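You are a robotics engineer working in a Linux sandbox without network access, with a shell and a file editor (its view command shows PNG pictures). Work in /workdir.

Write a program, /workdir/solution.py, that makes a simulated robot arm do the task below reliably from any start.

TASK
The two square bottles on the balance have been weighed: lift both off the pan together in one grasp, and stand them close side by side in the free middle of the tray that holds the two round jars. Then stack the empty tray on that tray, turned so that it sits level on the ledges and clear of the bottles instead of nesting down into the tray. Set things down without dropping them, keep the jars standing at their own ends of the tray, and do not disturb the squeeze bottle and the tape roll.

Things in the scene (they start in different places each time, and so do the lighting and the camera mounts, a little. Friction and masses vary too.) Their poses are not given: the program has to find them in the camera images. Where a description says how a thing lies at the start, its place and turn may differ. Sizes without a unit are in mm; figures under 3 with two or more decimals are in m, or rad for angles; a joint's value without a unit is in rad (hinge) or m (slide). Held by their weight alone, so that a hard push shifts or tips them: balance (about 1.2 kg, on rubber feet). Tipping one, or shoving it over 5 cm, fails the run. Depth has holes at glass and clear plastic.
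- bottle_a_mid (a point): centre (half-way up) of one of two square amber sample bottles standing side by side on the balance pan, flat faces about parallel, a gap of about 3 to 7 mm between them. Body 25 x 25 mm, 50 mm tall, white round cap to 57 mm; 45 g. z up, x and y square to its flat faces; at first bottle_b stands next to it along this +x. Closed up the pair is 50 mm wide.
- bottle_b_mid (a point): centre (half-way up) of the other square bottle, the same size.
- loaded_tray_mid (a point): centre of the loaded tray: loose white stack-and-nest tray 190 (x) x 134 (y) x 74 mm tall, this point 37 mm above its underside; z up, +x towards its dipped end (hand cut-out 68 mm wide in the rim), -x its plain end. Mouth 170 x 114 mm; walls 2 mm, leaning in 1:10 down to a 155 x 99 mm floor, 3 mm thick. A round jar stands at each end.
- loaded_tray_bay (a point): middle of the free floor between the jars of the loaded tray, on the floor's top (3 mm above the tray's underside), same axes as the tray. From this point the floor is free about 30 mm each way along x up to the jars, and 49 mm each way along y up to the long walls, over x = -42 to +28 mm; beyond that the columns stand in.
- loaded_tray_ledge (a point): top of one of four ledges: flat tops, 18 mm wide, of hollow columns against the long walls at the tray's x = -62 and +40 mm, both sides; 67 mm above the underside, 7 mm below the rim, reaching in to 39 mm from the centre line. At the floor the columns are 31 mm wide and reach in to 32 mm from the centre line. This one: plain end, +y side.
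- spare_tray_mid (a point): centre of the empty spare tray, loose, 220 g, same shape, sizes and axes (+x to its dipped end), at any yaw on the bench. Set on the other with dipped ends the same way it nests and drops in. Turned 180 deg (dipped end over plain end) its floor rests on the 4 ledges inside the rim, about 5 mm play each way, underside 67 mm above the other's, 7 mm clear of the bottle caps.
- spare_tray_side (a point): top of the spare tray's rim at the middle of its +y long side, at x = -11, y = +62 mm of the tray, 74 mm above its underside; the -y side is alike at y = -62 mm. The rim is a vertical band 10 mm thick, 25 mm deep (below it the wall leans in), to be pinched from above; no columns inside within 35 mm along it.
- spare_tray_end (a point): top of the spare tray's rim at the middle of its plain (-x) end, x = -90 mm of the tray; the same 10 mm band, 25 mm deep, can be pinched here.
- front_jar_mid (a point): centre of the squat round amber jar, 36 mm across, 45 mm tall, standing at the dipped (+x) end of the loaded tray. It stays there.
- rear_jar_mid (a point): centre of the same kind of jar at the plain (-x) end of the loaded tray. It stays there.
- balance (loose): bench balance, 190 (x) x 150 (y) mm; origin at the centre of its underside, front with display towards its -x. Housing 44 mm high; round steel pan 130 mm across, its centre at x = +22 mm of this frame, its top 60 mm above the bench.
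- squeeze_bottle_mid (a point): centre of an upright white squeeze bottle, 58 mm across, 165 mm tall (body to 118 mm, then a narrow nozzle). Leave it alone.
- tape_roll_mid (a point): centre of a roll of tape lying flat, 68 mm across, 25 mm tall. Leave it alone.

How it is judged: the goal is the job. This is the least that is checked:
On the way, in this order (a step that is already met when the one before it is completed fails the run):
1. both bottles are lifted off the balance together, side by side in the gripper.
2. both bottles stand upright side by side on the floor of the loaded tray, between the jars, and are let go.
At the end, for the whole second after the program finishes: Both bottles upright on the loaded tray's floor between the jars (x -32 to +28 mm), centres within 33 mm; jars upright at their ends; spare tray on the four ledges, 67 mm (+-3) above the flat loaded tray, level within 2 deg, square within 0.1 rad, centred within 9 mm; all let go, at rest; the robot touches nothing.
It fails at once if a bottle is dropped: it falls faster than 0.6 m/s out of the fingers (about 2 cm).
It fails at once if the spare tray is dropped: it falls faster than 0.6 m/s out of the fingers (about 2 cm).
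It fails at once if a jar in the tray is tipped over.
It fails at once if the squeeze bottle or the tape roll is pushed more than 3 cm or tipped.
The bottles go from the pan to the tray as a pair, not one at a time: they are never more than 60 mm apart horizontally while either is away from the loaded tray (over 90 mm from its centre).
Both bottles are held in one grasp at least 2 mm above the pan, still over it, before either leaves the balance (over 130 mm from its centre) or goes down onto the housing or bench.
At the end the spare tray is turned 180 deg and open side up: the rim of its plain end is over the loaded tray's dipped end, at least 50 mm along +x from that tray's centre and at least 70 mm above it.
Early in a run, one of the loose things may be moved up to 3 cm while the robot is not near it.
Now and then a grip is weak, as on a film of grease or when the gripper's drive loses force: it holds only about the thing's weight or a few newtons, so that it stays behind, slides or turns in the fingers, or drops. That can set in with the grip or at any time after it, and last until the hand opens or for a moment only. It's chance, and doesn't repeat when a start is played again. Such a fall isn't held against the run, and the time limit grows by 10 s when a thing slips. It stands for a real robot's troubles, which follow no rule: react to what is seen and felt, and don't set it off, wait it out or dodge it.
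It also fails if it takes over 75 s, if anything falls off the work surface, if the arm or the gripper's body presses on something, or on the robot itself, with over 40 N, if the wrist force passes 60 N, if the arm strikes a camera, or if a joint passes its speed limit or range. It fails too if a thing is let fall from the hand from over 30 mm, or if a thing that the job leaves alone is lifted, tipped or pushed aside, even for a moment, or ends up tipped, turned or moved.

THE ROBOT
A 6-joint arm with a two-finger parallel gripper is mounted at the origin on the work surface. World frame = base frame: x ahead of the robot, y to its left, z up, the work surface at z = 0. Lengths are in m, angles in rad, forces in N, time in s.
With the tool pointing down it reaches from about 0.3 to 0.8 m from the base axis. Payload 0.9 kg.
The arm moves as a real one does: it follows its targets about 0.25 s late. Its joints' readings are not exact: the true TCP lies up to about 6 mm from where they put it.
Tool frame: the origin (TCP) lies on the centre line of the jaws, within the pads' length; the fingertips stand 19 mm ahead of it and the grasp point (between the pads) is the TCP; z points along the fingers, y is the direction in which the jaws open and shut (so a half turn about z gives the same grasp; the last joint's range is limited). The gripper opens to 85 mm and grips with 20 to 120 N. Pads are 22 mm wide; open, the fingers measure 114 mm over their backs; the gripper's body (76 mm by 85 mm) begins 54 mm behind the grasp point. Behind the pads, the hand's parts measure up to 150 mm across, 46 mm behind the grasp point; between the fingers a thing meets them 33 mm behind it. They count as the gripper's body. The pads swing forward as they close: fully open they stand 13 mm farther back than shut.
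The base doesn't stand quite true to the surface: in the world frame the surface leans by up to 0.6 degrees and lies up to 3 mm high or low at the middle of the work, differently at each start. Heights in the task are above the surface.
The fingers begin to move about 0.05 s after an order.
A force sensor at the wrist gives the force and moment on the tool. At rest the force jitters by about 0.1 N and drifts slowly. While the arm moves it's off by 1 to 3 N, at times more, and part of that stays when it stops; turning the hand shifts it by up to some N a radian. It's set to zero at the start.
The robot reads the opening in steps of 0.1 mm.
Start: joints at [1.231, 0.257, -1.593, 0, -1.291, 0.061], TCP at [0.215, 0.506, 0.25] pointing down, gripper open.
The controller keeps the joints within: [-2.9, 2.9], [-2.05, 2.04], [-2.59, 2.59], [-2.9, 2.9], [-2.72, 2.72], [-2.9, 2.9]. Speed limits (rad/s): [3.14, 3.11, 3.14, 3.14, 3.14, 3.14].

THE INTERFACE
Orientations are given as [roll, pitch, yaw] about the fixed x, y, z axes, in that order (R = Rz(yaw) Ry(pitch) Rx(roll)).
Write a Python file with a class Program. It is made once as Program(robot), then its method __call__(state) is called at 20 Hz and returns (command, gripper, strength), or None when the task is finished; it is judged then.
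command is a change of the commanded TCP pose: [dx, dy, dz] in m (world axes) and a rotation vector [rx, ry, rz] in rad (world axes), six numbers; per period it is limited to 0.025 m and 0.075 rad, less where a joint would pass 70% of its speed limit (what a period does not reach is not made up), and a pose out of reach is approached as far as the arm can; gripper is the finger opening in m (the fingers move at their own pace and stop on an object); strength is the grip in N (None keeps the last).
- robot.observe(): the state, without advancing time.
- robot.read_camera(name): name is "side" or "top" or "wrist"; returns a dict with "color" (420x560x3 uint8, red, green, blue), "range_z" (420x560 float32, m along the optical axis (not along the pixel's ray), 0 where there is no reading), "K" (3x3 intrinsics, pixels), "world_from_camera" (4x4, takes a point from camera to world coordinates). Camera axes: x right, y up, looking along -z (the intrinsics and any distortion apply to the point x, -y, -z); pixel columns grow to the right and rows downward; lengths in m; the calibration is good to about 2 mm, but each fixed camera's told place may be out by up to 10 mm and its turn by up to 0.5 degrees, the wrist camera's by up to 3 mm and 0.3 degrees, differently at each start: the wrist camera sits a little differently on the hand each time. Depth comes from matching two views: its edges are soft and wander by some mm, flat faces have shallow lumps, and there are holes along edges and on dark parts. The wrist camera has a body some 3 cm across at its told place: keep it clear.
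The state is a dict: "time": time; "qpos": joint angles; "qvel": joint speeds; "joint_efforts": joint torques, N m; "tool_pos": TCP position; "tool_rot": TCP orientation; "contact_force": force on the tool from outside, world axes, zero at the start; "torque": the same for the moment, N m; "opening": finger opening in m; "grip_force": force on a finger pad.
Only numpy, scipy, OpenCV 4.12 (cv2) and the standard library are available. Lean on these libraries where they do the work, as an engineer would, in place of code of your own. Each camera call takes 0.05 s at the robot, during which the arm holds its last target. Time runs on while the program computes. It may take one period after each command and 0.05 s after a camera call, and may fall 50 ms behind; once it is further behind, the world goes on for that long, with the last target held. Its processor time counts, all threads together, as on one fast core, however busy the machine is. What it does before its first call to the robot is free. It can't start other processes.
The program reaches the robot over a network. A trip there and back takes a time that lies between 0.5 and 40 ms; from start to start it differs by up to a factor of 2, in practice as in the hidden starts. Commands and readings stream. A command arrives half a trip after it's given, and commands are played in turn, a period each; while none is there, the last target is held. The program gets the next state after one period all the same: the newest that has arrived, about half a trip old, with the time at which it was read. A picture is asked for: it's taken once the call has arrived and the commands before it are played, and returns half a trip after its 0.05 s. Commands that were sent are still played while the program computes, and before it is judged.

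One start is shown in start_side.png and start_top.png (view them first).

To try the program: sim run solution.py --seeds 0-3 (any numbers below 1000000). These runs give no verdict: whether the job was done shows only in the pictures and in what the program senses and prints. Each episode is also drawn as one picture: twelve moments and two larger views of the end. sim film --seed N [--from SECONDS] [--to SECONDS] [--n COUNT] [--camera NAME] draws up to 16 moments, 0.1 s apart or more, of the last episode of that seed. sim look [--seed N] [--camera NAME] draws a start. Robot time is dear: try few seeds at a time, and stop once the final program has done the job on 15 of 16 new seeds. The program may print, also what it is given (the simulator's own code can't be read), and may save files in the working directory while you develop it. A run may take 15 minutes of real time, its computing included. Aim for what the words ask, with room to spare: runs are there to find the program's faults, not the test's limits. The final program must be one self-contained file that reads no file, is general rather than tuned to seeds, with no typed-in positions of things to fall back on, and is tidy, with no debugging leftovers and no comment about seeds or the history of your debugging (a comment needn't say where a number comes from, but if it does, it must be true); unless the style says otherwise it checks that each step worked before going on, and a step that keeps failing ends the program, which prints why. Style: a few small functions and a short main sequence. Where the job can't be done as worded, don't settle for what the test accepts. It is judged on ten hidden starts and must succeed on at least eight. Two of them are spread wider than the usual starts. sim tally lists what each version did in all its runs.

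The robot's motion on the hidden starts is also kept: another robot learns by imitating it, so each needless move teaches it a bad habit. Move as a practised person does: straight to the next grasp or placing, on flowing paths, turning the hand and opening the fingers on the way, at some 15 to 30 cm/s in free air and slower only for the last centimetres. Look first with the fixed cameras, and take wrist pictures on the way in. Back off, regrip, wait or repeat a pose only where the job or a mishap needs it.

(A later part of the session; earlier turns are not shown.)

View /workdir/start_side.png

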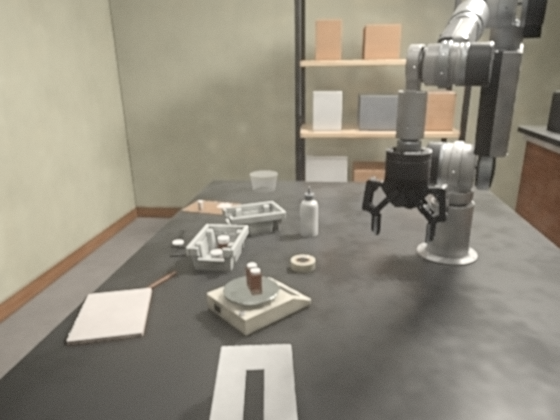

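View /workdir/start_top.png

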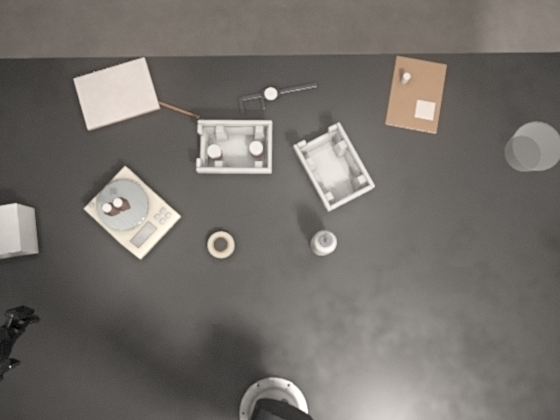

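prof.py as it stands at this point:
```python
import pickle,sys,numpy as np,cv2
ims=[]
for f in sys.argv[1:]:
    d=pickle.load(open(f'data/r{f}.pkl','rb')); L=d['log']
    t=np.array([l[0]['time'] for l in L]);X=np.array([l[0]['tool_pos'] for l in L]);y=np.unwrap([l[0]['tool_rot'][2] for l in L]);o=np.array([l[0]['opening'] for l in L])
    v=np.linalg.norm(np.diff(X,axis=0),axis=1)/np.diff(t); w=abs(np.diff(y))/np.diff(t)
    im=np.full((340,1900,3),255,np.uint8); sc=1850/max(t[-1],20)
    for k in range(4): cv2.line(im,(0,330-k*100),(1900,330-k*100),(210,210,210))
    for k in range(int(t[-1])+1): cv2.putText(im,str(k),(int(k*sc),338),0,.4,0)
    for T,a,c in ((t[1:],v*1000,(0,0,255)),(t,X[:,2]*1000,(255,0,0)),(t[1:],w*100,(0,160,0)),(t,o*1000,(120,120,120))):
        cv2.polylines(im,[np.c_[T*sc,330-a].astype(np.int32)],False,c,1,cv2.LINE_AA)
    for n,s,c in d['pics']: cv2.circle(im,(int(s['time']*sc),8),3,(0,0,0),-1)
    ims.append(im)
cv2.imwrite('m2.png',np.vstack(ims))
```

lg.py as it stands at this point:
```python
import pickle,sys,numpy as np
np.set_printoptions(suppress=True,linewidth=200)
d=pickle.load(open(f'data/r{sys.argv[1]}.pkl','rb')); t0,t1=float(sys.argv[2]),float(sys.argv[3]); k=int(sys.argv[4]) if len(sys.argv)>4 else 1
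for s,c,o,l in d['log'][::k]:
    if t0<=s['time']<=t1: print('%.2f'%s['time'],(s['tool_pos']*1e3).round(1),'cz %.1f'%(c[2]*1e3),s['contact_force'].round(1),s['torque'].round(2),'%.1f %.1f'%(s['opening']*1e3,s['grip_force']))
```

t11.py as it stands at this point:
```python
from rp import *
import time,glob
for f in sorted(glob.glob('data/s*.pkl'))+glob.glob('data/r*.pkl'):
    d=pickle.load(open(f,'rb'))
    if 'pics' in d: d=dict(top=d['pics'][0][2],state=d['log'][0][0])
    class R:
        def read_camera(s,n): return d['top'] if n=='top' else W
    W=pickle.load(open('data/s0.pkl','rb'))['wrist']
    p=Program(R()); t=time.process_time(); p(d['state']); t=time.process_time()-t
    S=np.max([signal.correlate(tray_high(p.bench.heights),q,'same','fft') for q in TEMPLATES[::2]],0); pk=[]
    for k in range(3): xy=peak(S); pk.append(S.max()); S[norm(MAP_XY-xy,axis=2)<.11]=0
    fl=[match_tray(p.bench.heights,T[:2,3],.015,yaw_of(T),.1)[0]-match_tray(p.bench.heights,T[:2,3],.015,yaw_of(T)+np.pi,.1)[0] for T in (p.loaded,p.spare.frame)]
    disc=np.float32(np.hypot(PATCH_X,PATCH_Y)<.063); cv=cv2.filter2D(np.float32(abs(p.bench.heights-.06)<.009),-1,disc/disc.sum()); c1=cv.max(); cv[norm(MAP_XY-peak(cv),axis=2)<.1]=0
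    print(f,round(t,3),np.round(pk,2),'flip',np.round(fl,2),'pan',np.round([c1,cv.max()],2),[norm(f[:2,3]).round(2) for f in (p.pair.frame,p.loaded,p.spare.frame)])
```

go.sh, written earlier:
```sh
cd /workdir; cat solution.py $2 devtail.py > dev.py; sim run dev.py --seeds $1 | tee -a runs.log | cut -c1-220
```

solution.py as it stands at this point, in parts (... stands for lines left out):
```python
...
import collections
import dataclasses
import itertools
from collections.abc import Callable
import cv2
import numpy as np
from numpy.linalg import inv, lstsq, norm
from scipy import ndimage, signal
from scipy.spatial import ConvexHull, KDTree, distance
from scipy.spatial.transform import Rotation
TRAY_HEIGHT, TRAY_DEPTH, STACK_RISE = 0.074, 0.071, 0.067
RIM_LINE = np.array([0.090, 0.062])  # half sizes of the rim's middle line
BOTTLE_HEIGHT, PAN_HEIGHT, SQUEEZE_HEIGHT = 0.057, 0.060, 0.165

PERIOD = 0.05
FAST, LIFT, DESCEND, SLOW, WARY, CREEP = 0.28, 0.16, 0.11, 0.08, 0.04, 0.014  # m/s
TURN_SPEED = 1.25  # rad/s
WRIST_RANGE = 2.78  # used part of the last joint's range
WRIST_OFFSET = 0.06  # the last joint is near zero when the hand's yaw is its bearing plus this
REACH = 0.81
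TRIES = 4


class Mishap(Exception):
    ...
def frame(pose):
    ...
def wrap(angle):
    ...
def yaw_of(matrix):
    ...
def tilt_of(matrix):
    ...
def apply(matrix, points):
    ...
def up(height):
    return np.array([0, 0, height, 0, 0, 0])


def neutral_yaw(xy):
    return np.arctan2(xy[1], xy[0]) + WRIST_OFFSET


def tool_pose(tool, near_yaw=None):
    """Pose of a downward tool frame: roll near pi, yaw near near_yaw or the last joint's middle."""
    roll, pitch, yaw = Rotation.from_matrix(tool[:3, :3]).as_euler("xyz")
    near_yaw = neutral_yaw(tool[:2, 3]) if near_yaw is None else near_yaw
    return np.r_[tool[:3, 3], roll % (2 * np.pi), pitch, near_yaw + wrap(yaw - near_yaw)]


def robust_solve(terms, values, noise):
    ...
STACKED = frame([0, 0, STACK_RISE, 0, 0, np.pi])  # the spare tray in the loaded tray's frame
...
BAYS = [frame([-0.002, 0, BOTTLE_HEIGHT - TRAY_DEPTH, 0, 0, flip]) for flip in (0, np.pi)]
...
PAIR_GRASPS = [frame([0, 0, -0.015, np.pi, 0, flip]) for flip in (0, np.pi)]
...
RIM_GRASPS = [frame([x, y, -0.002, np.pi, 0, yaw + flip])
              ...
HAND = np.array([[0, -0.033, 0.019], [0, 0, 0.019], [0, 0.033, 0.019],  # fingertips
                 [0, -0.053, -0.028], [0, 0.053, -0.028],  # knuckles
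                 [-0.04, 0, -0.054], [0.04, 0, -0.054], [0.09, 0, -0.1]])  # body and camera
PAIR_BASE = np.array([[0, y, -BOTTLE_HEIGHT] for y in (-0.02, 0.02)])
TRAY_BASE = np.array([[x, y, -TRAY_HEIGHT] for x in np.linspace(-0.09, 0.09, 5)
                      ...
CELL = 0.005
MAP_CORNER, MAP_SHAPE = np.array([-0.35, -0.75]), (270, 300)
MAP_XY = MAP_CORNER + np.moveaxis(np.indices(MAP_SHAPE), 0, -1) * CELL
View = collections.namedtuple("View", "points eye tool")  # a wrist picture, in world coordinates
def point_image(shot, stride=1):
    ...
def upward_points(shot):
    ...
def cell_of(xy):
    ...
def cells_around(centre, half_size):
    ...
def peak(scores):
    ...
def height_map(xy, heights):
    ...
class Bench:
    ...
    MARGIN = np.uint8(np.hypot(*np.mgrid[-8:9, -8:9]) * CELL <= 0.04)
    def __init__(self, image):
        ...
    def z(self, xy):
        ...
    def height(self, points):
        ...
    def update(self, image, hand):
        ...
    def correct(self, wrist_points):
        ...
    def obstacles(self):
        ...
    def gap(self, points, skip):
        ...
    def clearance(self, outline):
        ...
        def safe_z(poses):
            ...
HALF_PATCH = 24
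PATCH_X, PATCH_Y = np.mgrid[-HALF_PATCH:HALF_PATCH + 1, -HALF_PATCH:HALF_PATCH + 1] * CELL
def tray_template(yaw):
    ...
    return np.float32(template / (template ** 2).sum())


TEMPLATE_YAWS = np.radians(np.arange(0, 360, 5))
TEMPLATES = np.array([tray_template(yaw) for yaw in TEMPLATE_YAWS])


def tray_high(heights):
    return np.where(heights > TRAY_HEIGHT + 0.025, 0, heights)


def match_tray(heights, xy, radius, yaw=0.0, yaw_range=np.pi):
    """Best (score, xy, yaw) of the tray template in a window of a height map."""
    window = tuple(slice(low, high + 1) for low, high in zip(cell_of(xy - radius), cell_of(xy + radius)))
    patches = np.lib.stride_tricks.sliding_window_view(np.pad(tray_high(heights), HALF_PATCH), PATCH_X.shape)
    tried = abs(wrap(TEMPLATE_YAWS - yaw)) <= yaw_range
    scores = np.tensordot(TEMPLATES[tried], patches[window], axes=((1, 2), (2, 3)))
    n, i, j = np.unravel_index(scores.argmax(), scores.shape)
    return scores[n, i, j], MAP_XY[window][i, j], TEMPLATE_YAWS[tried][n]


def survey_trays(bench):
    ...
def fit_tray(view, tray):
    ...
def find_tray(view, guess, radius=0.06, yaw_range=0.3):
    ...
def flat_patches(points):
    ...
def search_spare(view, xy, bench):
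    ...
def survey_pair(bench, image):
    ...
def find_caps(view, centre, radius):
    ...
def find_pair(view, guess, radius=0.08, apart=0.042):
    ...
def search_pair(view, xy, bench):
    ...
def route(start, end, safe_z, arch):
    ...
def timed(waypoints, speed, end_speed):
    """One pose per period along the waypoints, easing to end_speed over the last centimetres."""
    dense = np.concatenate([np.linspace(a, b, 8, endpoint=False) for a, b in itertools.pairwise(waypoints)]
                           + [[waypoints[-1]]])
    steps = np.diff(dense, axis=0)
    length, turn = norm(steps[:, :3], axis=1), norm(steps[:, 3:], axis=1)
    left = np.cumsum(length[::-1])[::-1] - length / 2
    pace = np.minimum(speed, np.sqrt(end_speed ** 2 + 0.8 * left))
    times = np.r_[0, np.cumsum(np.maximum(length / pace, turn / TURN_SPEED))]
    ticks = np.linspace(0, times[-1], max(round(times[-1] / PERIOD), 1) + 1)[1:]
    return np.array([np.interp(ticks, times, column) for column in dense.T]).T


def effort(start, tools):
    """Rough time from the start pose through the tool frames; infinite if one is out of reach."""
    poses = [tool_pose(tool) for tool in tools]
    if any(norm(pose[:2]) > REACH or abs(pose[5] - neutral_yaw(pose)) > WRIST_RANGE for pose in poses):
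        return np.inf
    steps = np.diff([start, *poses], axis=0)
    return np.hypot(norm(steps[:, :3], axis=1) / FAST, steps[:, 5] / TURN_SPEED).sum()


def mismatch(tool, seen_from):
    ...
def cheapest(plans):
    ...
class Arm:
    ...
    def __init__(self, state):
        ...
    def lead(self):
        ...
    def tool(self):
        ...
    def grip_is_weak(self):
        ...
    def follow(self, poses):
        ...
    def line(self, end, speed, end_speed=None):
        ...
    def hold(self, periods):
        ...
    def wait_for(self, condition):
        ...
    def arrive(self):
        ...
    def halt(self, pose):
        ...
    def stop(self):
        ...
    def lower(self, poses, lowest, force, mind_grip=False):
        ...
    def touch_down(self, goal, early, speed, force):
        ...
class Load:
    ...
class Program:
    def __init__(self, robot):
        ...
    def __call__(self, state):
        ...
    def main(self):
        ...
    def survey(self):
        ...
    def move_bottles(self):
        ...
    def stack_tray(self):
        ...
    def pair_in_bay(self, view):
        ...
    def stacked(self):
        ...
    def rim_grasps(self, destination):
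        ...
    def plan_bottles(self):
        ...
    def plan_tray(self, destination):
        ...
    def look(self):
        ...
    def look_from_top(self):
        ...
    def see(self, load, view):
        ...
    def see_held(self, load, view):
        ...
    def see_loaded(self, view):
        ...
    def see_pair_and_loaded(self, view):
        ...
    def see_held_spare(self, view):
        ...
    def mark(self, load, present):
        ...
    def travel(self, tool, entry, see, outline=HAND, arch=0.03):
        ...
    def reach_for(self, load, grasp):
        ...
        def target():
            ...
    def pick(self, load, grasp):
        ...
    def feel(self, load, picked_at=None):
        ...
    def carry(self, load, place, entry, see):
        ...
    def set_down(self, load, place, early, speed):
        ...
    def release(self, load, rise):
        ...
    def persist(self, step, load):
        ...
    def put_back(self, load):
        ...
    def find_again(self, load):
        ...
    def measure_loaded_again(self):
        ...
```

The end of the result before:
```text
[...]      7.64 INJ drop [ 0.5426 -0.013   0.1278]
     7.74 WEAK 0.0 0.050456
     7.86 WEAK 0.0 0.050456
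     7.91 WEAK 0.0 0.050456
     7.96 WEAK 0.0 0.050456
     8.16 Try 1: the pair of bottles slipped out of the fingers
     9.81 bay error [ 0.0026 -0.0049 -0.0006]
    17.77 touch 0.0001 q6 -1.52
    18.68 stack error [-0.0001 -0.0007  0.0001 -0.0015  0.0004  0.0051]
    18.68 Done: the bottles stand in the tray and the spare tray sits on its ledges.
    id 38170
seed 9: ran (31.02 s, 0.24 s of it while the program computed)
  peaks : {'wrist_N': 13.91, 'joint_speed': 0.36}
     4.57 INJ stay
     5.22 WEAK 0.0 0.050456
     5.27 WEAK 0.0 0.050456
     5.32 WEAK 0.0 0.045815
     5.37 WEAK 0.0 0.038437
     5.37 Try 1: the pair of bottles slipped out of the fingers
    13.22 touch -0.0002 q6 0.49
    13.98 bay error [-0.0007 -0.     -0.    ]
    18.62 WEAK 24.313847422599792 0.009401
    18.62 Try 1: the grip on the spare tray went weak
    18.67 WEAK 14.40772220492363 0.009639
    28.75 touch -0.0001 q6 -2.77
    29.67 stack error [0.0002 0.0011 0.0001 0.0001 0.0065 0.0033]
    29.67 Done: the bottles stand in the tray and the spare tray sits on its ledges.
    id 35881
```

```bash
cd /workdir; tail -52 runs.log | cut -c1-130; python3 prof.py 35881 38315; python3 lg.py 35881 18.2 20.6 2
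```

View /workdir/m2.png

```text
    16.05 held True [ 0.0028 -0.0615 -0.0004  3.1378 -0.0011  0.003 ]
    16.42 held True [ 0.0031 -0.0615 -0.0003  3.1373 -0.0016  0.0026]
    17.77 touch 0.0001 q6 -1.52
    18.68 see the spare tray True [ 0.5419 -0.0146  0.1463]
    18.68 stack error [-0.0001 -0.0007  0.0001 -0.0015  0.0004  0.0051]
    18.68 Done: the bottles stand in the tray and the spare tray sits on its ledges.
    id 38170
seed 6 drawn, picture: /workdir/pics/film_34_6.png
1 run
seed 9: ran (31.02 s, 0.24 s of it while the program computed)
  peaks (forces smoothed over 0.04 s; joint_speed as a share of its limit): {'wrist_N': 13.91, 'joint_speed': 0.36}
  printed:
     2.42 see the pair of bottles True [ 0.4225 -0.1399  0.1199]
     2.78 see the pair of bottles True [ 0.4229 -0.141   0.1202]
     3.29 see the pair of bottles True [ 0.4236 -0.1423  0.1201]
     4.57 INJ stay
     5.22 WEAK 0.0 0.050456
     5.27 WEAK 0.0 0.050456
     5.32 WEAK 0.0 0.045815
     5.37 WEAK 0.0 0.038437
     5.37 Try 1: the pair of bottles slipped out of the fingers
     7.38 see the pair of bottles True [ 0.4243 -0.1285  0.1202]
     7.74 see the pair of bottles True [ 0.4243 -0.1284  0.1202]
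     8.26 see the pair of bottles True [ 0.424  -0.129   0.1201]
    11.08 held True [-0.0002  0.0013 -0.0133  3.141  -0.0021 -0.0259]
    11.08 loaded True [0.5015 0.2245 0.0753]
    11.44 held True [-0.0002  0.0012 -0.0134  3.1398 -0.0044 -0.0197]
    11.44 loaded True [0.5005 0.2247 0.0752]
    11.80 held True [-0.      0.0012 -0.0133  3.1403 -0.0045 -0.0031]
    11.80 loaded True [0.4994 0.2247 0.0752]
    13.22 touch -0.0002 q6 0.49
    13.98 loaded True [0.4991 0.2249 0.0751]
    13.98 bay error [-0.0007 -0.     -0.    ]
    16.17 see the spare tray True [ 0.6506 -0.0527  0.0756]
    16.52 see the spare tray True [ 0.6509 -0.0518  0.0755]
    16.89 see the spare tray True [ 0.6517 -0.0514  0.0755]
    18.62 WEAK 24.313847422599792 0.009401
    18.62 Try 1: the grip on the spare tray went weak
    18.67 WEAK 14.40772220492363 0.009639
    20.12 see the spare tray True [ 0.6521 -0.0498  0.0753]
    22.62 see the spare tray True [ 0.652  -0.0525  0.0755]
    22.98 see the spare tray True [ 0.6526 -0.0525  0.0756]
    23.35 see the spare tray True [ 0.6528 -0.0523  0.0755]
    27.03 held True [-0.0033  0.0629  0.      3.1377  0.0001 -3.1383]
    27.39 held True [-0.0034  0.0628  0.      3.1379 -0.0007 -3.1401]
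    28.75 touch -0.0001 q6 -2.77
    29.67 see the spare tray True [0.4993 0.2261 0.1422]
    29.67 stack error [0.0002 0.0011 0.0001 0.0001 0.0065 0.0033]
    29.67 Done: the bottles stand in the tray and the spare tray sits on its ledges.
    id 35881
seed 9 drawn, picture: /workdir/pics/film_35_9.png
1 run
18.27 [ 669.8 -110.9   75.4] cz 95.5 [-3.6  3.1  9.5] [0.1  0.05 0.03] 8.6 62.3
18.37 [ 669.1 -110.8   75.6] cz 111.9 [-3.5  2.7 -2.2] [-0.05 -0.17 -0.01] 8.6 60.7
18.47 [ 666.1 -110.5   80.6] cz 127.4 [-4.3  2.4 -3. ] [-0.14  0.    0.03] 8.6 60.5
18.57 [ 667.4 -110.7   94.9] cz 139.3 [-4.   2.6 -2.9] [-0.16 -0.09  0.02] 8.6 60.4
18.67 [ 668.9 -110.9  111.8] cz 102.5 [-3.4  2.3 -1.4] [-0.08 -0.07  0.01] 9.6 14.4
18.77 [ 669.4 -110.3  123.7] cz 100.2 [-4.3  2.1 -0.4] [-0.13 -0.03  0.02] 8.0 63.7
18.87 [ 670.5 -108.3  122.3] cz 96.6 [-3.6  3.9 -1.1] [-0.12 -0.08  0.  ] 8.0 63.6
18.97 [ 669.8 -106.8  113.4] cz 92.7 [-3.3  3.9 -1.4] [-0.12 -0.04  0.02] 8.0 63.6
19.07 [ 668.8 -106.4  104.8] cz 88.7 [-3.5  2.1 -2.6] [-0.11 -0.03  0.  ] 8.0 63.6
19.17 [ 668.9 -106.4   98.8] cz 85.4 [-4.6  2.2 -2.2] [-0.14 -0.04  0.02] 8.0 63.6
19.27 [ 669.3 -106.5   94.1] cz 83.0 [-3.6  2.9 -2.2] [-0.13 -0.05  0.02] 8.0 63.6
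19.37 [ 669.6 -106.9   90.1] cz 81.3 [-3.7  2.9 -1.9] [-0.13 -0.05  0.02] 8.0 63.6
19.47 [ 669.7 -108.2   86.8] cz 79.9 [-3.2  3.1 -1.9] [-0.13 -0.07  0.02] 8.0 63.6
19.57 [ 669.6 -109.4   84.3] cz 78.5 [-3.9  2.4 -1.2] [ 0.01 -0.04  0.05] 8.0 63.7
19.67 [ 669.8 -110.2   82.7] cz 77.1 [-4.2  2.8  0.7] [ 0.14 -0.05  0.07] 8.0 63.9
19.77 [ 670.  -110.5   82.4] cz 80.9 [-6.8  3.9 11.6] [0.4  0.45 0.08] 8.0 65.4
19.87 [ 670.2 -110.6   80.9] cz 80.9 [-4.   3.3 -0.2] [-0.   -0.02  0.02] 20.1 0.0
19.97 [ 669.9 -110.7   80.3] cz 80.9 [-3.7  2.9 -0.2] [-0.02 -0.03  0.01] 31.8 0.0
20.07 [ 669.8 -110.6   80.3] cz 80.9 [-3.7  2.9 -0.4] [-0.02 -0.03  0.02] 32.0 0.0
20.23 [ 669.7 -110.7   80.3] cz 84.7 [-3.7  2.9 -0.4] [-0.   -0.03  0.02] 32.0 0.0
20.32 [ 669.3 -110.6   80.3] cz 93.4 [-3.5  3.1 -0.4] [-0.02 -0.03  0.02] 35.9 0.0
20.43 [ 668.1 -110.5   80.4] cz 105.2 [-3.5  3.3 -0.5] [-0.03 -0.04  0.02] 36.1 0.0
20.52 [ 666.7 -110.4   84. ] cz 114.2 [-3.4  2.1 -1.1] [-0.01 -0.    0.01] 36.1 0.0
```

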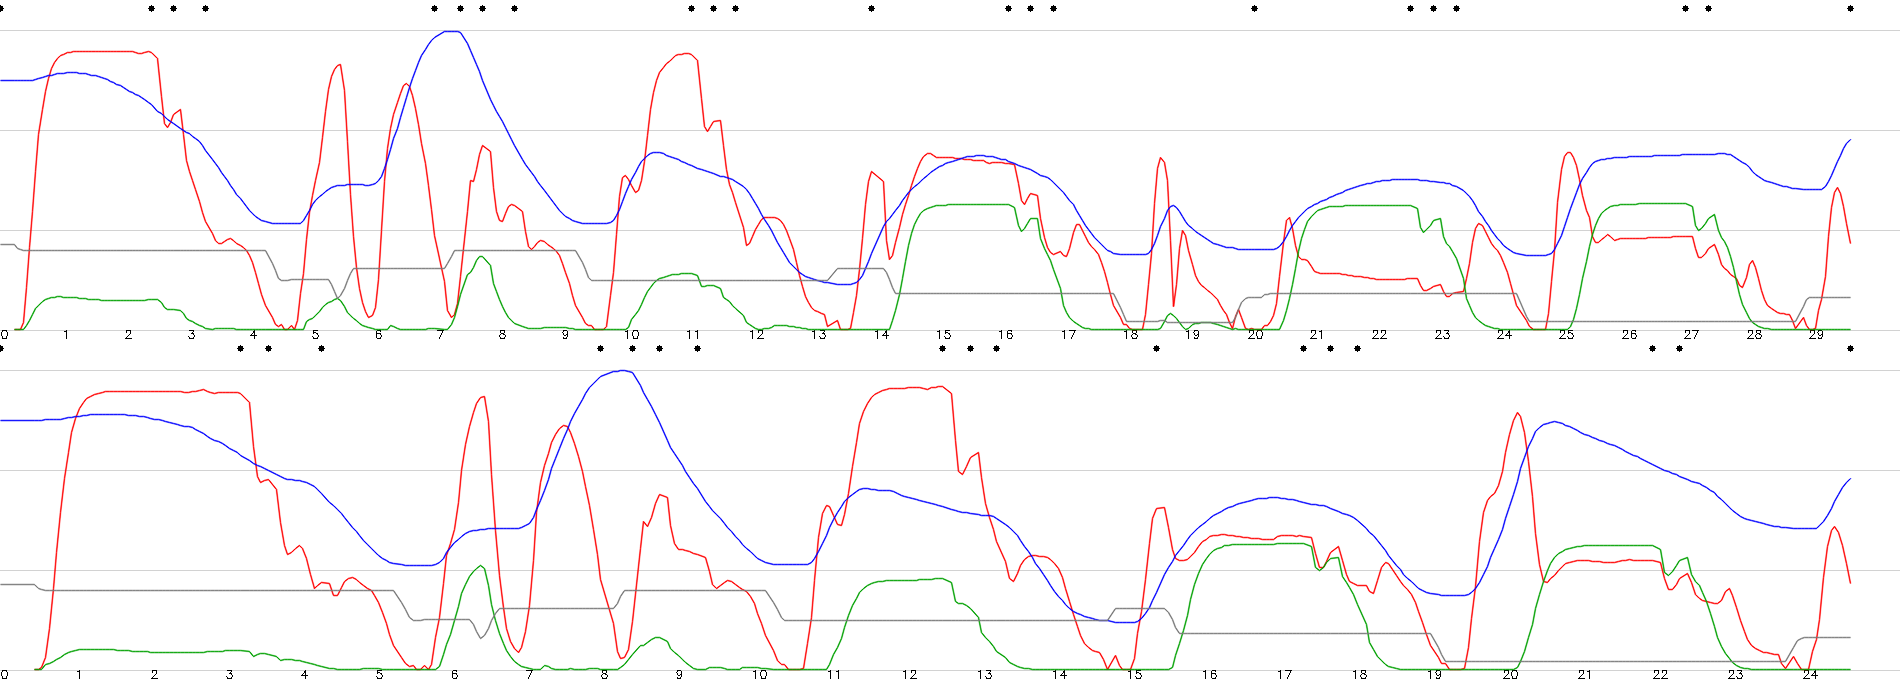

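```bash
cd /workdir; python3 - <<'E'
s=open('solution.py').read()
def rep(a,b,n=1):
    global s
    assert s.count(a)==n,(a,s.count(a))
    s=s.replace(a,b)
rep("WRIST_RANGE = 2.78  # used part of the last joint's range","WRIST_EASY, WRIST_RANGE = 2.65, 2.83  # preferred and allowed part of the last joint's range")
rep('''    poses = [tool_pose(tool) for tool in tools]
    if any(norm(pose[:2]) > REACH or abs(pose[5] - neutral_yaw(pose)) > WRIST_RANGE for pose in poses):
        return np.inf
    steps = np.diff([start, *poses], axis=0)
    return np.hypot(norm(steps[:, :3], axis=1) / FAST, steps[:, 5] / TURN_SPEED).sum()
''','''    poses = np.array([tool_pose(tool) for tool in tools])
    wrist = abs(last_joint(poses)).max()
    if norm(poses[:, :2], axis=1).max() > REACH or wrist > WRIST_RANGE:
        return np.inf
    steps = np.diff([start, *poses], axis=0)
    seconds = np.hypot(norm(steps[:, :3], axis=1) / FAST, steps[:, 5] / TURN_SPEED).sum()
    return seconds + 15 * max(wrist - WRIST_EASY, 0)
''')
rep('''def tool_pose(''','''def last_joint(poses):
    return neutral_yaw(poses.T) - poses[:, 5]


def tool_pose(''')
rep('''    length, turn = norm(steps[:, :3], axis=1), norm(steps[:, 3:], axis=1)
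''','''    length = norm(steps[:, :3], axis=1)
    turn = np.maximum(norm(steps[:, 3:], axis=1), 0.7 * abs(np.diff(last_joint(dense))))
''')
rep("def tray_high(heights):\n",'def without_tall(heights):\n    """The height map without the things that are taller than a tray."""\n')
s=s.replace("tray_high(","without_tall(")
open('solution.py','w').write(s)
E
sed -i 's/tray_high/without_tall/' t11.py; OMP_NUM_THREADS=1 python3 t11.py | wc -l; awk 'length>120' solution.py
cat > ends.py <<'E'
import cv2,glob,os,sys,numpy as np
a=[]
for k in sys.argv[1:]:
    im=cv2.imread(max(glob.glob(f'pics/film_*_{k}.png'),key=os.path.getmtime))
    r=np.hstack([np.vstack([im[:225,:300],im[450:675,900:]]),im[675:]]).copy(); cv2.putText(r,k,(320,60),0,1.2,(0,255,255),2); a.append(r)
cv2.imwrite('m.png',np.vstack(a))
E
sim run solution.py --seeds 100-103 | sed 's/(forces smoothed.*limit)//' ; python3 ends.py 100 101 102 103
```

View /workdir/m.png

```text
18
seed 100: ran (18.78 s, 0.37 s of it while the program computed)
  peaks : {'wrist_N': 12.68, 'joint_speed': 0.49}
  printed:
    Done: the bottles stand in the tray and the spare tray sits on its ledges.
seed 101: ran (21.83 s, 0.5 s of it while the program computed)
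  peaks : {'wrist_N': 23.78, 'joint_speed': 0.45}
  printed:
    Try 1: the grip on the spare tray went weak
    Done: the bottles stand in the tray and the spare tray sits on its ledges.
seed 102: ran (16.67 s, 0.33 s of it while the program computed)
  peaks : {'wrist_N': 19.54, 'joint_speed': 0.48}
  printed:
    Done: the bottles stand in the tray and the spare tray sits on its ledges.
seed 103: ran (19.42 s, 0.42 s of it while the program computed)
  peaks : {'wrist_N': 13.46, 'joint_speed': 0.42}
  printed:
    Done: the bottles stand in the tray and the spare tray sits on its ledges.
seed 100 drawn, picture: /workdir/pics/film_39_100.png
seed 101 drawn, picture: /workdir/pics/film_39_101.png
seed 102 drawn, picture: /workdir/pics/film_39_102.png
seed 103 drawn, picture: /workdir/pics/film_39_103.png
4 run
```

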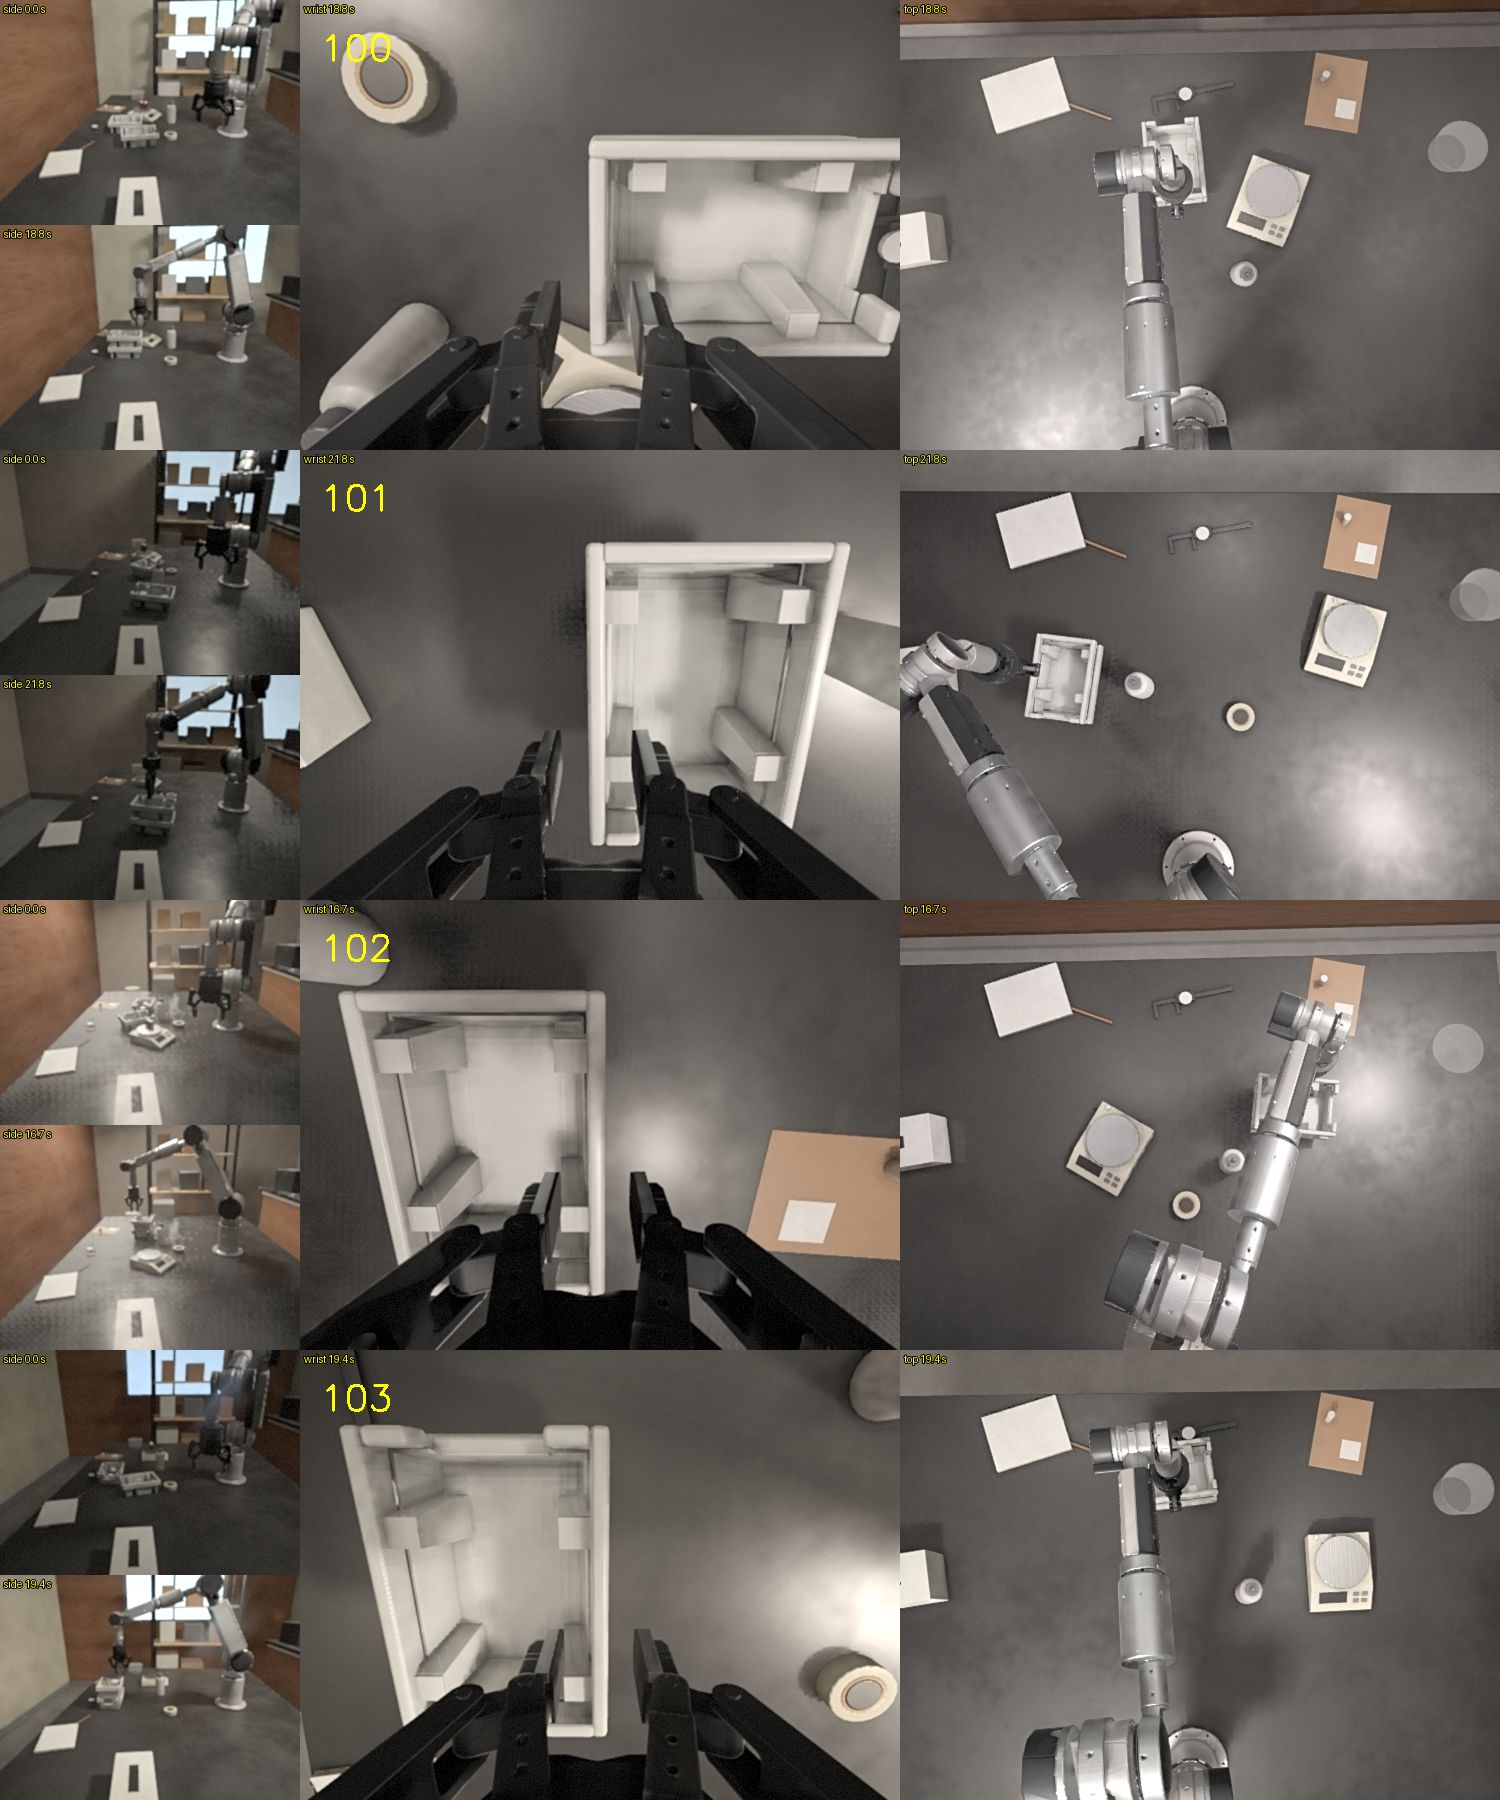

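```bash
cd /workdir; sim run solution.py --seeds 104-109 | sed 's/(forces smoothed.*limit)//' | grep -v -E "drawn|printed"; python3 ends.py 104 105 106 107 108 109; python3 -c "
import cv2,numpy as np
a=cv2.imread('m.png'); cv2.imwrite('m.png',cv2.resize(np.hstack([a[:1350],a[1350:]]),None,fx=.7,fy=.7,interpolation=cv2.INTER_AREA))"; sim film --seed 101 --from 0 --to 21 --n 16 --camera top
```

View /workdir/m.png

```text
seed 104: ran (20.47 s, 0.17 s of it while the program computed)
  peaks : {'wrist_N': 18.1, 'joint_speed': 0.31}
    Done: the bottles stand in the tray and the spare tray sits on its ledges.
seed 105: ran (19.98 s, 0.29 s of it while the program computed)
  peaks : {'wrist_N': 13.73, 'joint_speed': 0.35}
    Done: the bottles stand in the tray and the spare tray sits on its ledges.
seed 106: ran (19.82 s, 0.25 s of it while the program computed)
  peaks : {'wrist_N': 15.71, 'joint_speed': 0.48}
    Done: the bottles stand in the tray and the spare tray sits on its ledges.
seed 107: ran (21.4 s, 0.28 s of it while the program computed)
  peaks : {'wrist_N': 20.02, 'joint_speed': 0.21}
    Try 1: the grip on the spare tray went weak
    Try 2: the grip on the spare tray went weak
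    Done: the bottles stand in the tray and the spare tray sits on its ledges.
seed 108: ran (20.31 s, 0.14 s of it while the program computed)
  peaks : {'wrist_N': 15.59, 'joint_speed': 0.45}
    Done: the bottles stand in the tray and the spare tray sits on its ledges.
seed 109: ran (20.47 s)
  peaks : {'wrist_N': 18.36, 'joint_speed': 0.27}
    Try 1: the grip on the spare tray went weak
    Done: the bottles stand in the tray and the spare tray sits on its ledges.
6 run
picture: /workdir/pics/part_2_101.png
```

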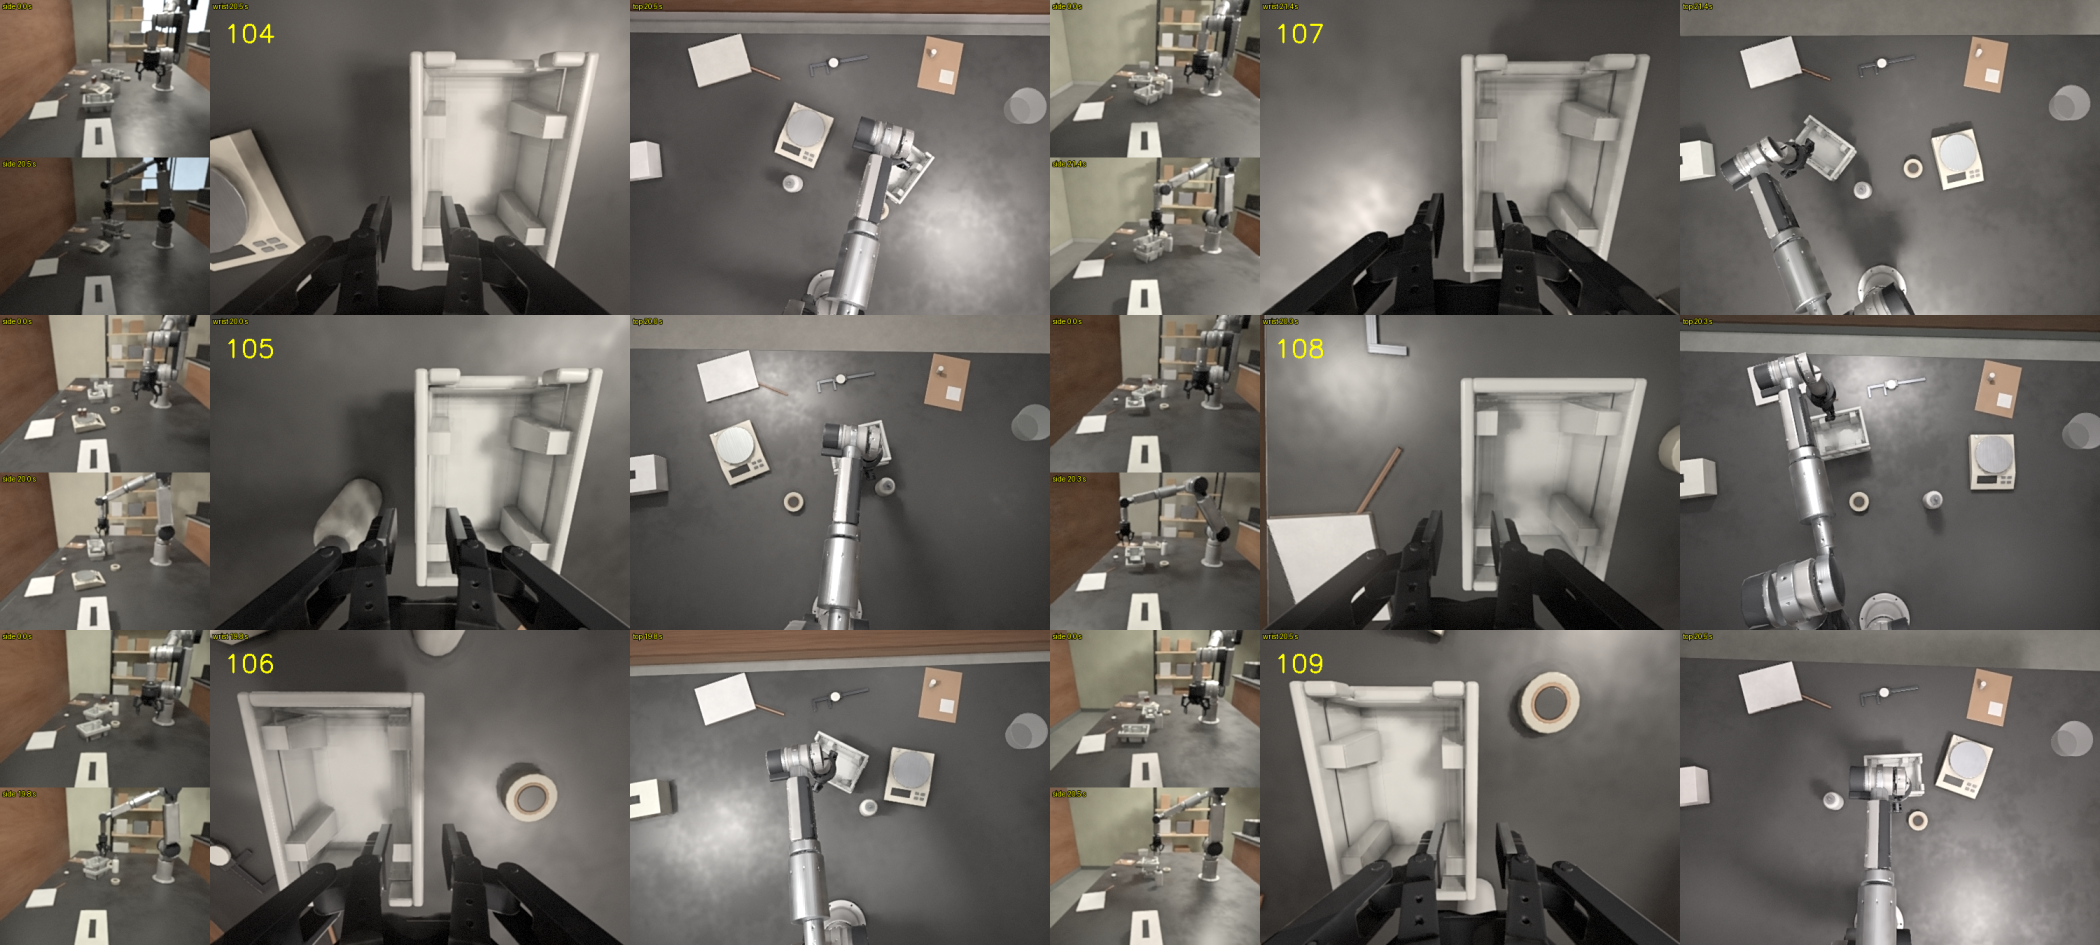

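View /workdir/pics/part_2_101.png

```bash
cd /workdir; sim run solution.py --seeds 110-115 | sed 's/(forces smoothed.*limit)//' | grep -v -E "drawn|printed"; python3 ends.py 110 111 112 113 114 115; python3 -c "
import cv2,numpy as np
a=cv2.imread('m.png'); cv2.imwrite('m2.png',cv2.resize(np.hstack([a[:1350],a[1350:]]),None,fx=.7,fy=.7,interpolation=cv2.INTER_AREA))"; sim tally | tail -8
```

View /workdir/m2.png

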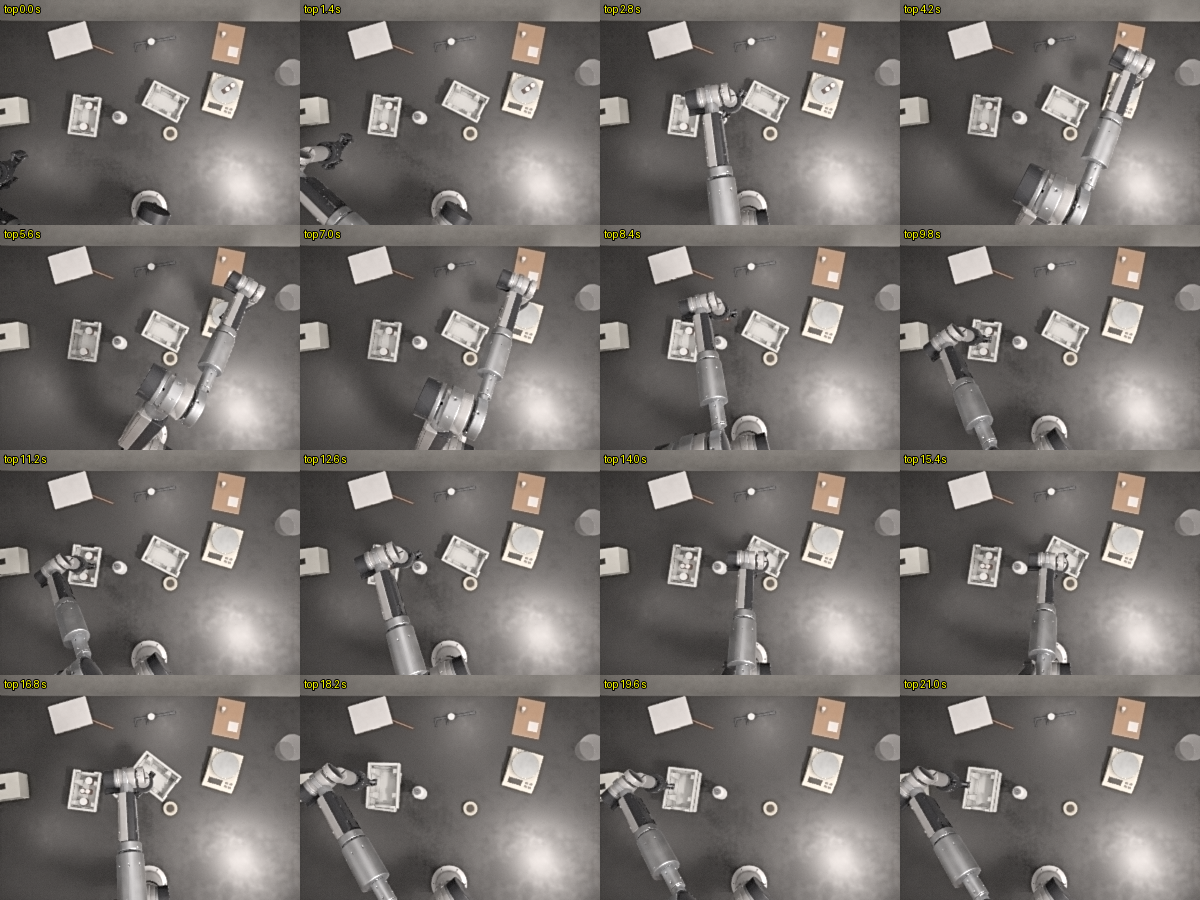

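```text
seed 110: ran (18.17 s, 0.37 s of it while the program computed)
  peaks : {'wrist_N': 11.43, 'joint_speed': 0.48}
    Done: the bottles stand in the tray and the spare tray sits on its ledges.
seed 111: ran (17.1 s, 0.28 s of it while the program computed)
  peaks : {'wrist_N': 14.95, 'joint_speed': 0.48}
    Done: the bottles stand in the tray and the spare tray sits on its ledges.
seed 112: ran (18.92 s, 0.27 s of it while the program computed)
  peaks : {'wrist_N': 12.3, 'joint_speed': 0.4}
    Done: the bottles stand in the tray and the spare tray sits on its ledges.
seed 113: ran (18.88 s, 0.23 s of it while the program computed)
  peaks : {'wrist_N': 18.32, 'joint_speed': 0.33}
    Done: the bottles stand in the tray and the spare tray sits on its ledges.
seed 114: ran (17.53 s, 0.07 s of it while the program computed)
  peaks : {'wrist_N': 10.75, 'joint_speed': 0.47}
    Done: the bottles stand in the tray and the spare tray sits on its ledges.
seed 115: ran (63.23 s, 0.44 s of it while the program computed)
  peaks : {'wrist_N': 27.74, 'joint_speed': 0.31}
    Try 1: the spare tray does not sit level on the ledges
    Try 2: the spare tray does not sit level on the ledges
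    Try 3: the spare tray does not sit level on the ledges
    Try 4: the spare tray does not sit level on the ledges
    Stopped: the spare tray could not be placed in 4 tries
6 run
version 9, dev.py: 3 runs, on seeds 3-5; peak wrist force 28 N, highest fall 78 mm, largest shift of a thing to be left alone 0 mm
version 10, dev.py: 1 runs, on seeds 6; peak wrist force 62 N, highest fall 30 mm, largest shift of a thing to be left alone 0 mm
version 11, dev.py: 1 runs, on seeds 7; peak wrist force 8 N, highest fall 112 mm, largest shift of a thing to be left alone 0 mm
version 12, dev.py: 1 runs, on seeds 6; peak wrist force 0 N, highest fall 0 mm, largest shift of a thing to be left alone 0 mm
version 13, dev.py: 2 runs, on seeds 9-10; peak wrist force 14 N, highest fall 0 mm, largest shift of a thing to be left alone 0 mm
version 14, dev.py: 1 runs, on seeds 6; peak wrist force 15 N, highest fall 38 mm, largest shift of a thing to be left alone 0 mm
version 15, dev.py: 1 runs, on seeds 9; peak wrist force 14 N, highest fall 0 mm, largest shift of a thing to be left alone 0 mm
version 16, solution.py as it stands: 16 runs, on seeds 100-115; peak wrist force 28 N, highest fall 0 mm, largest shift of a thing to be left alone 0 mm
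```

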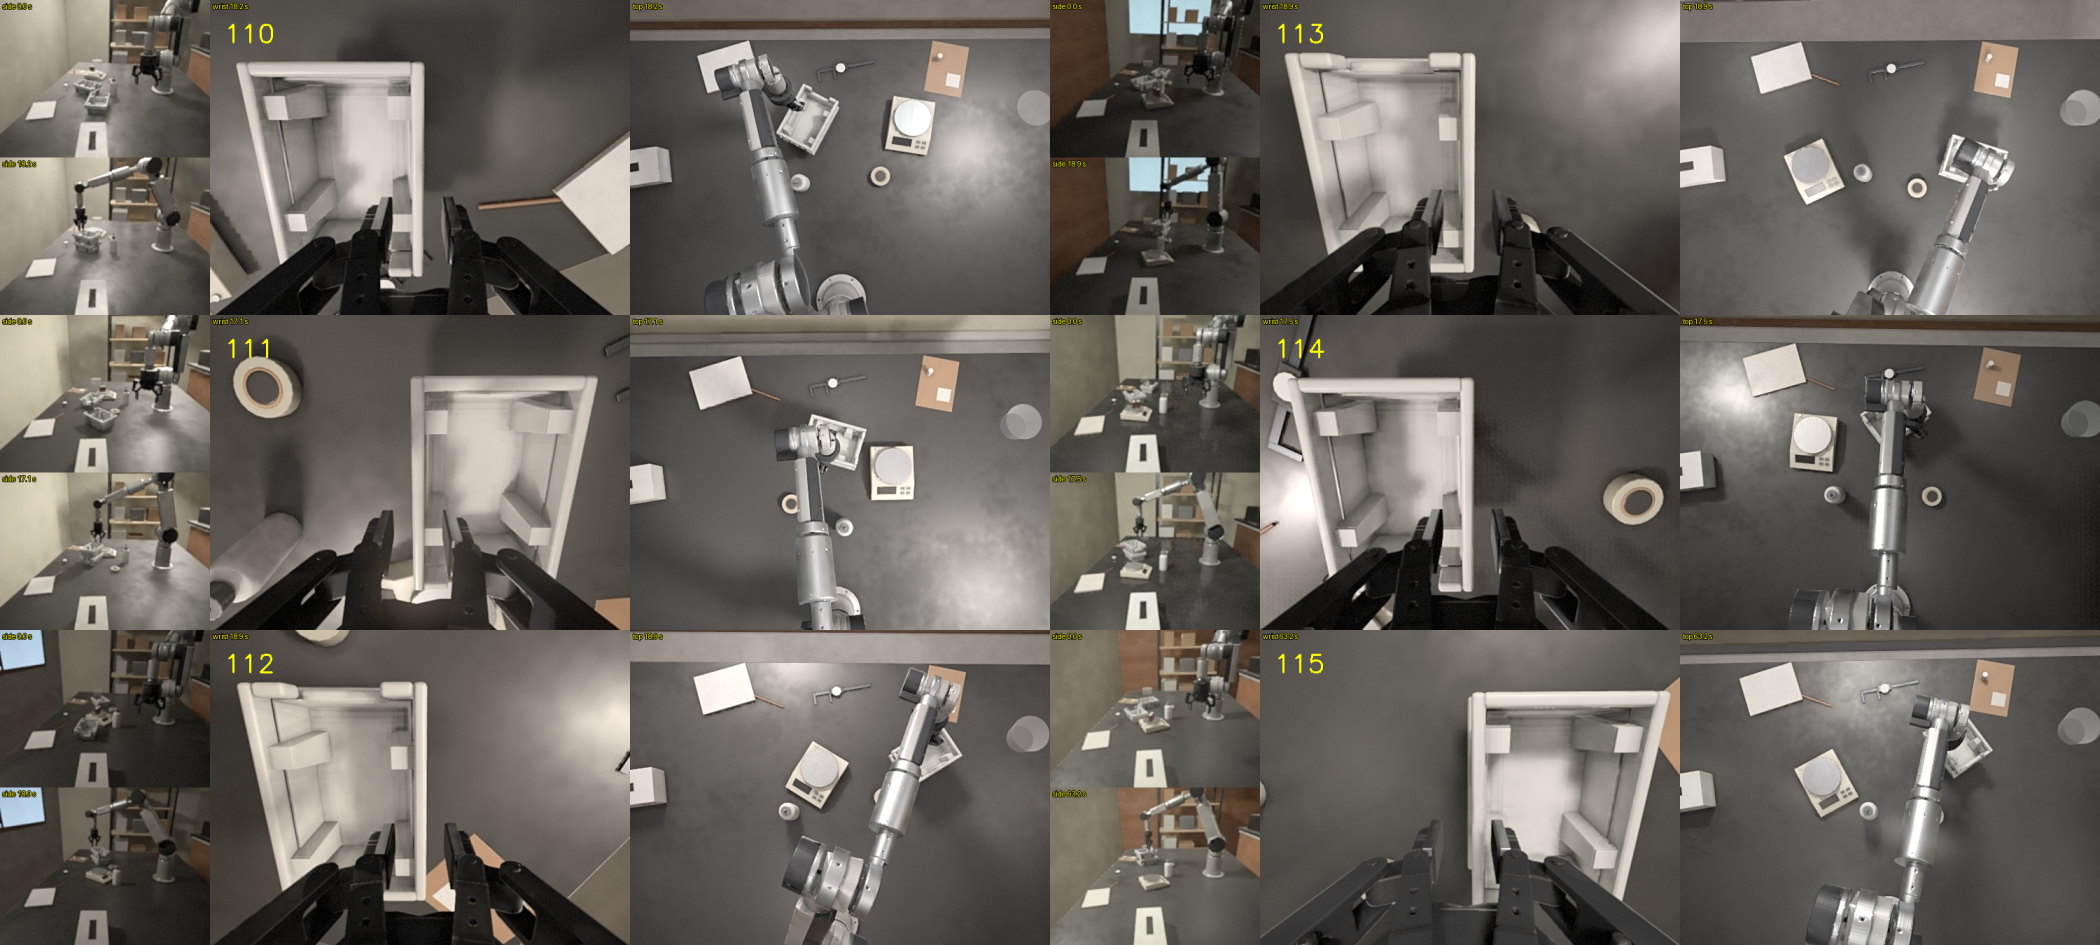

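```bash
cd /workdir; cp solution.py v16.py; echo "
TRIES = 1" > inj_t.py; bash go.sh 115 inj_t.py
```

```text
seed 115: ran (17.1 s, 0.19 s of it while the program computed)
  peaks (forces smoothed over 0.04 s; joint_speed as a share of its limit): {'wrist_N': 27.66, 'joint_speed': 0.31}
  printed:
     1.52 see the pair of bottles True [0.502  0.2355 0.1135]
     1.88 see the pair of bottles True [0.5036 0.235  0.1135]
     2.39 see the pair of bottles True [0.5038 0.2345 0.1137]
     5.37 held True [-0.0002 -0.     -0.0138  3.1447 -0.0049  0.0715]
     5.37 loaded True [ 0.596  -0.2164  0.0707]
     5.72 held True [-0.0003 -0.0001 -0.0137  3.1463 -0.0044  0.0765]
     5.72 loaded True [ 0.5974 -0.2166  0.0712]
     6.09 held True [-0.0003 -0.0001 -0.0137  3.1476 -0.0066  0.0654]
     6.09 loaded True [ 0.5976 -0.2165  0.0713]
     7.50 touch 0.0004 q6 -0.96
     8.22 loaded True [ 0.597  -0.2167  0.0717]
     8.22 bay error [ 0.0012 -0.0002 -0.0001]
     9.28 see the spare tray True [0.6353 0.0569 0.071 ]
     9.64 see the spare tray True [0.6343 0.0565 0.0706]
    10.00 see the spare tray True [0.6332 0.0562 0.0704]
    12.62 held True [-0.0033  0.0618 -0.0001  3.1373 -0.0004 -3.14  ]
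    12.97 held True [-0.0032  0.0618 -0.0002  3.1369  0.0003 -3.1397]
    14.34 touch -0.0003 q6 -0.82
    15.32 see the spare tray True [ 0.6011 -0.2234  0.1383]
    15.32 stack error [ 0.0001  0.008  -0.0004 -0.0005  0.0016  0.0077]
    15.32 Try 1: the spare tray does not sit level on the ledges
    15.79 Stopped: the spare tray could not be placed in 1 tries
    id 33998
seed 115 drawn, picture: /workdir/pics/film_52_115.png
1 run
```

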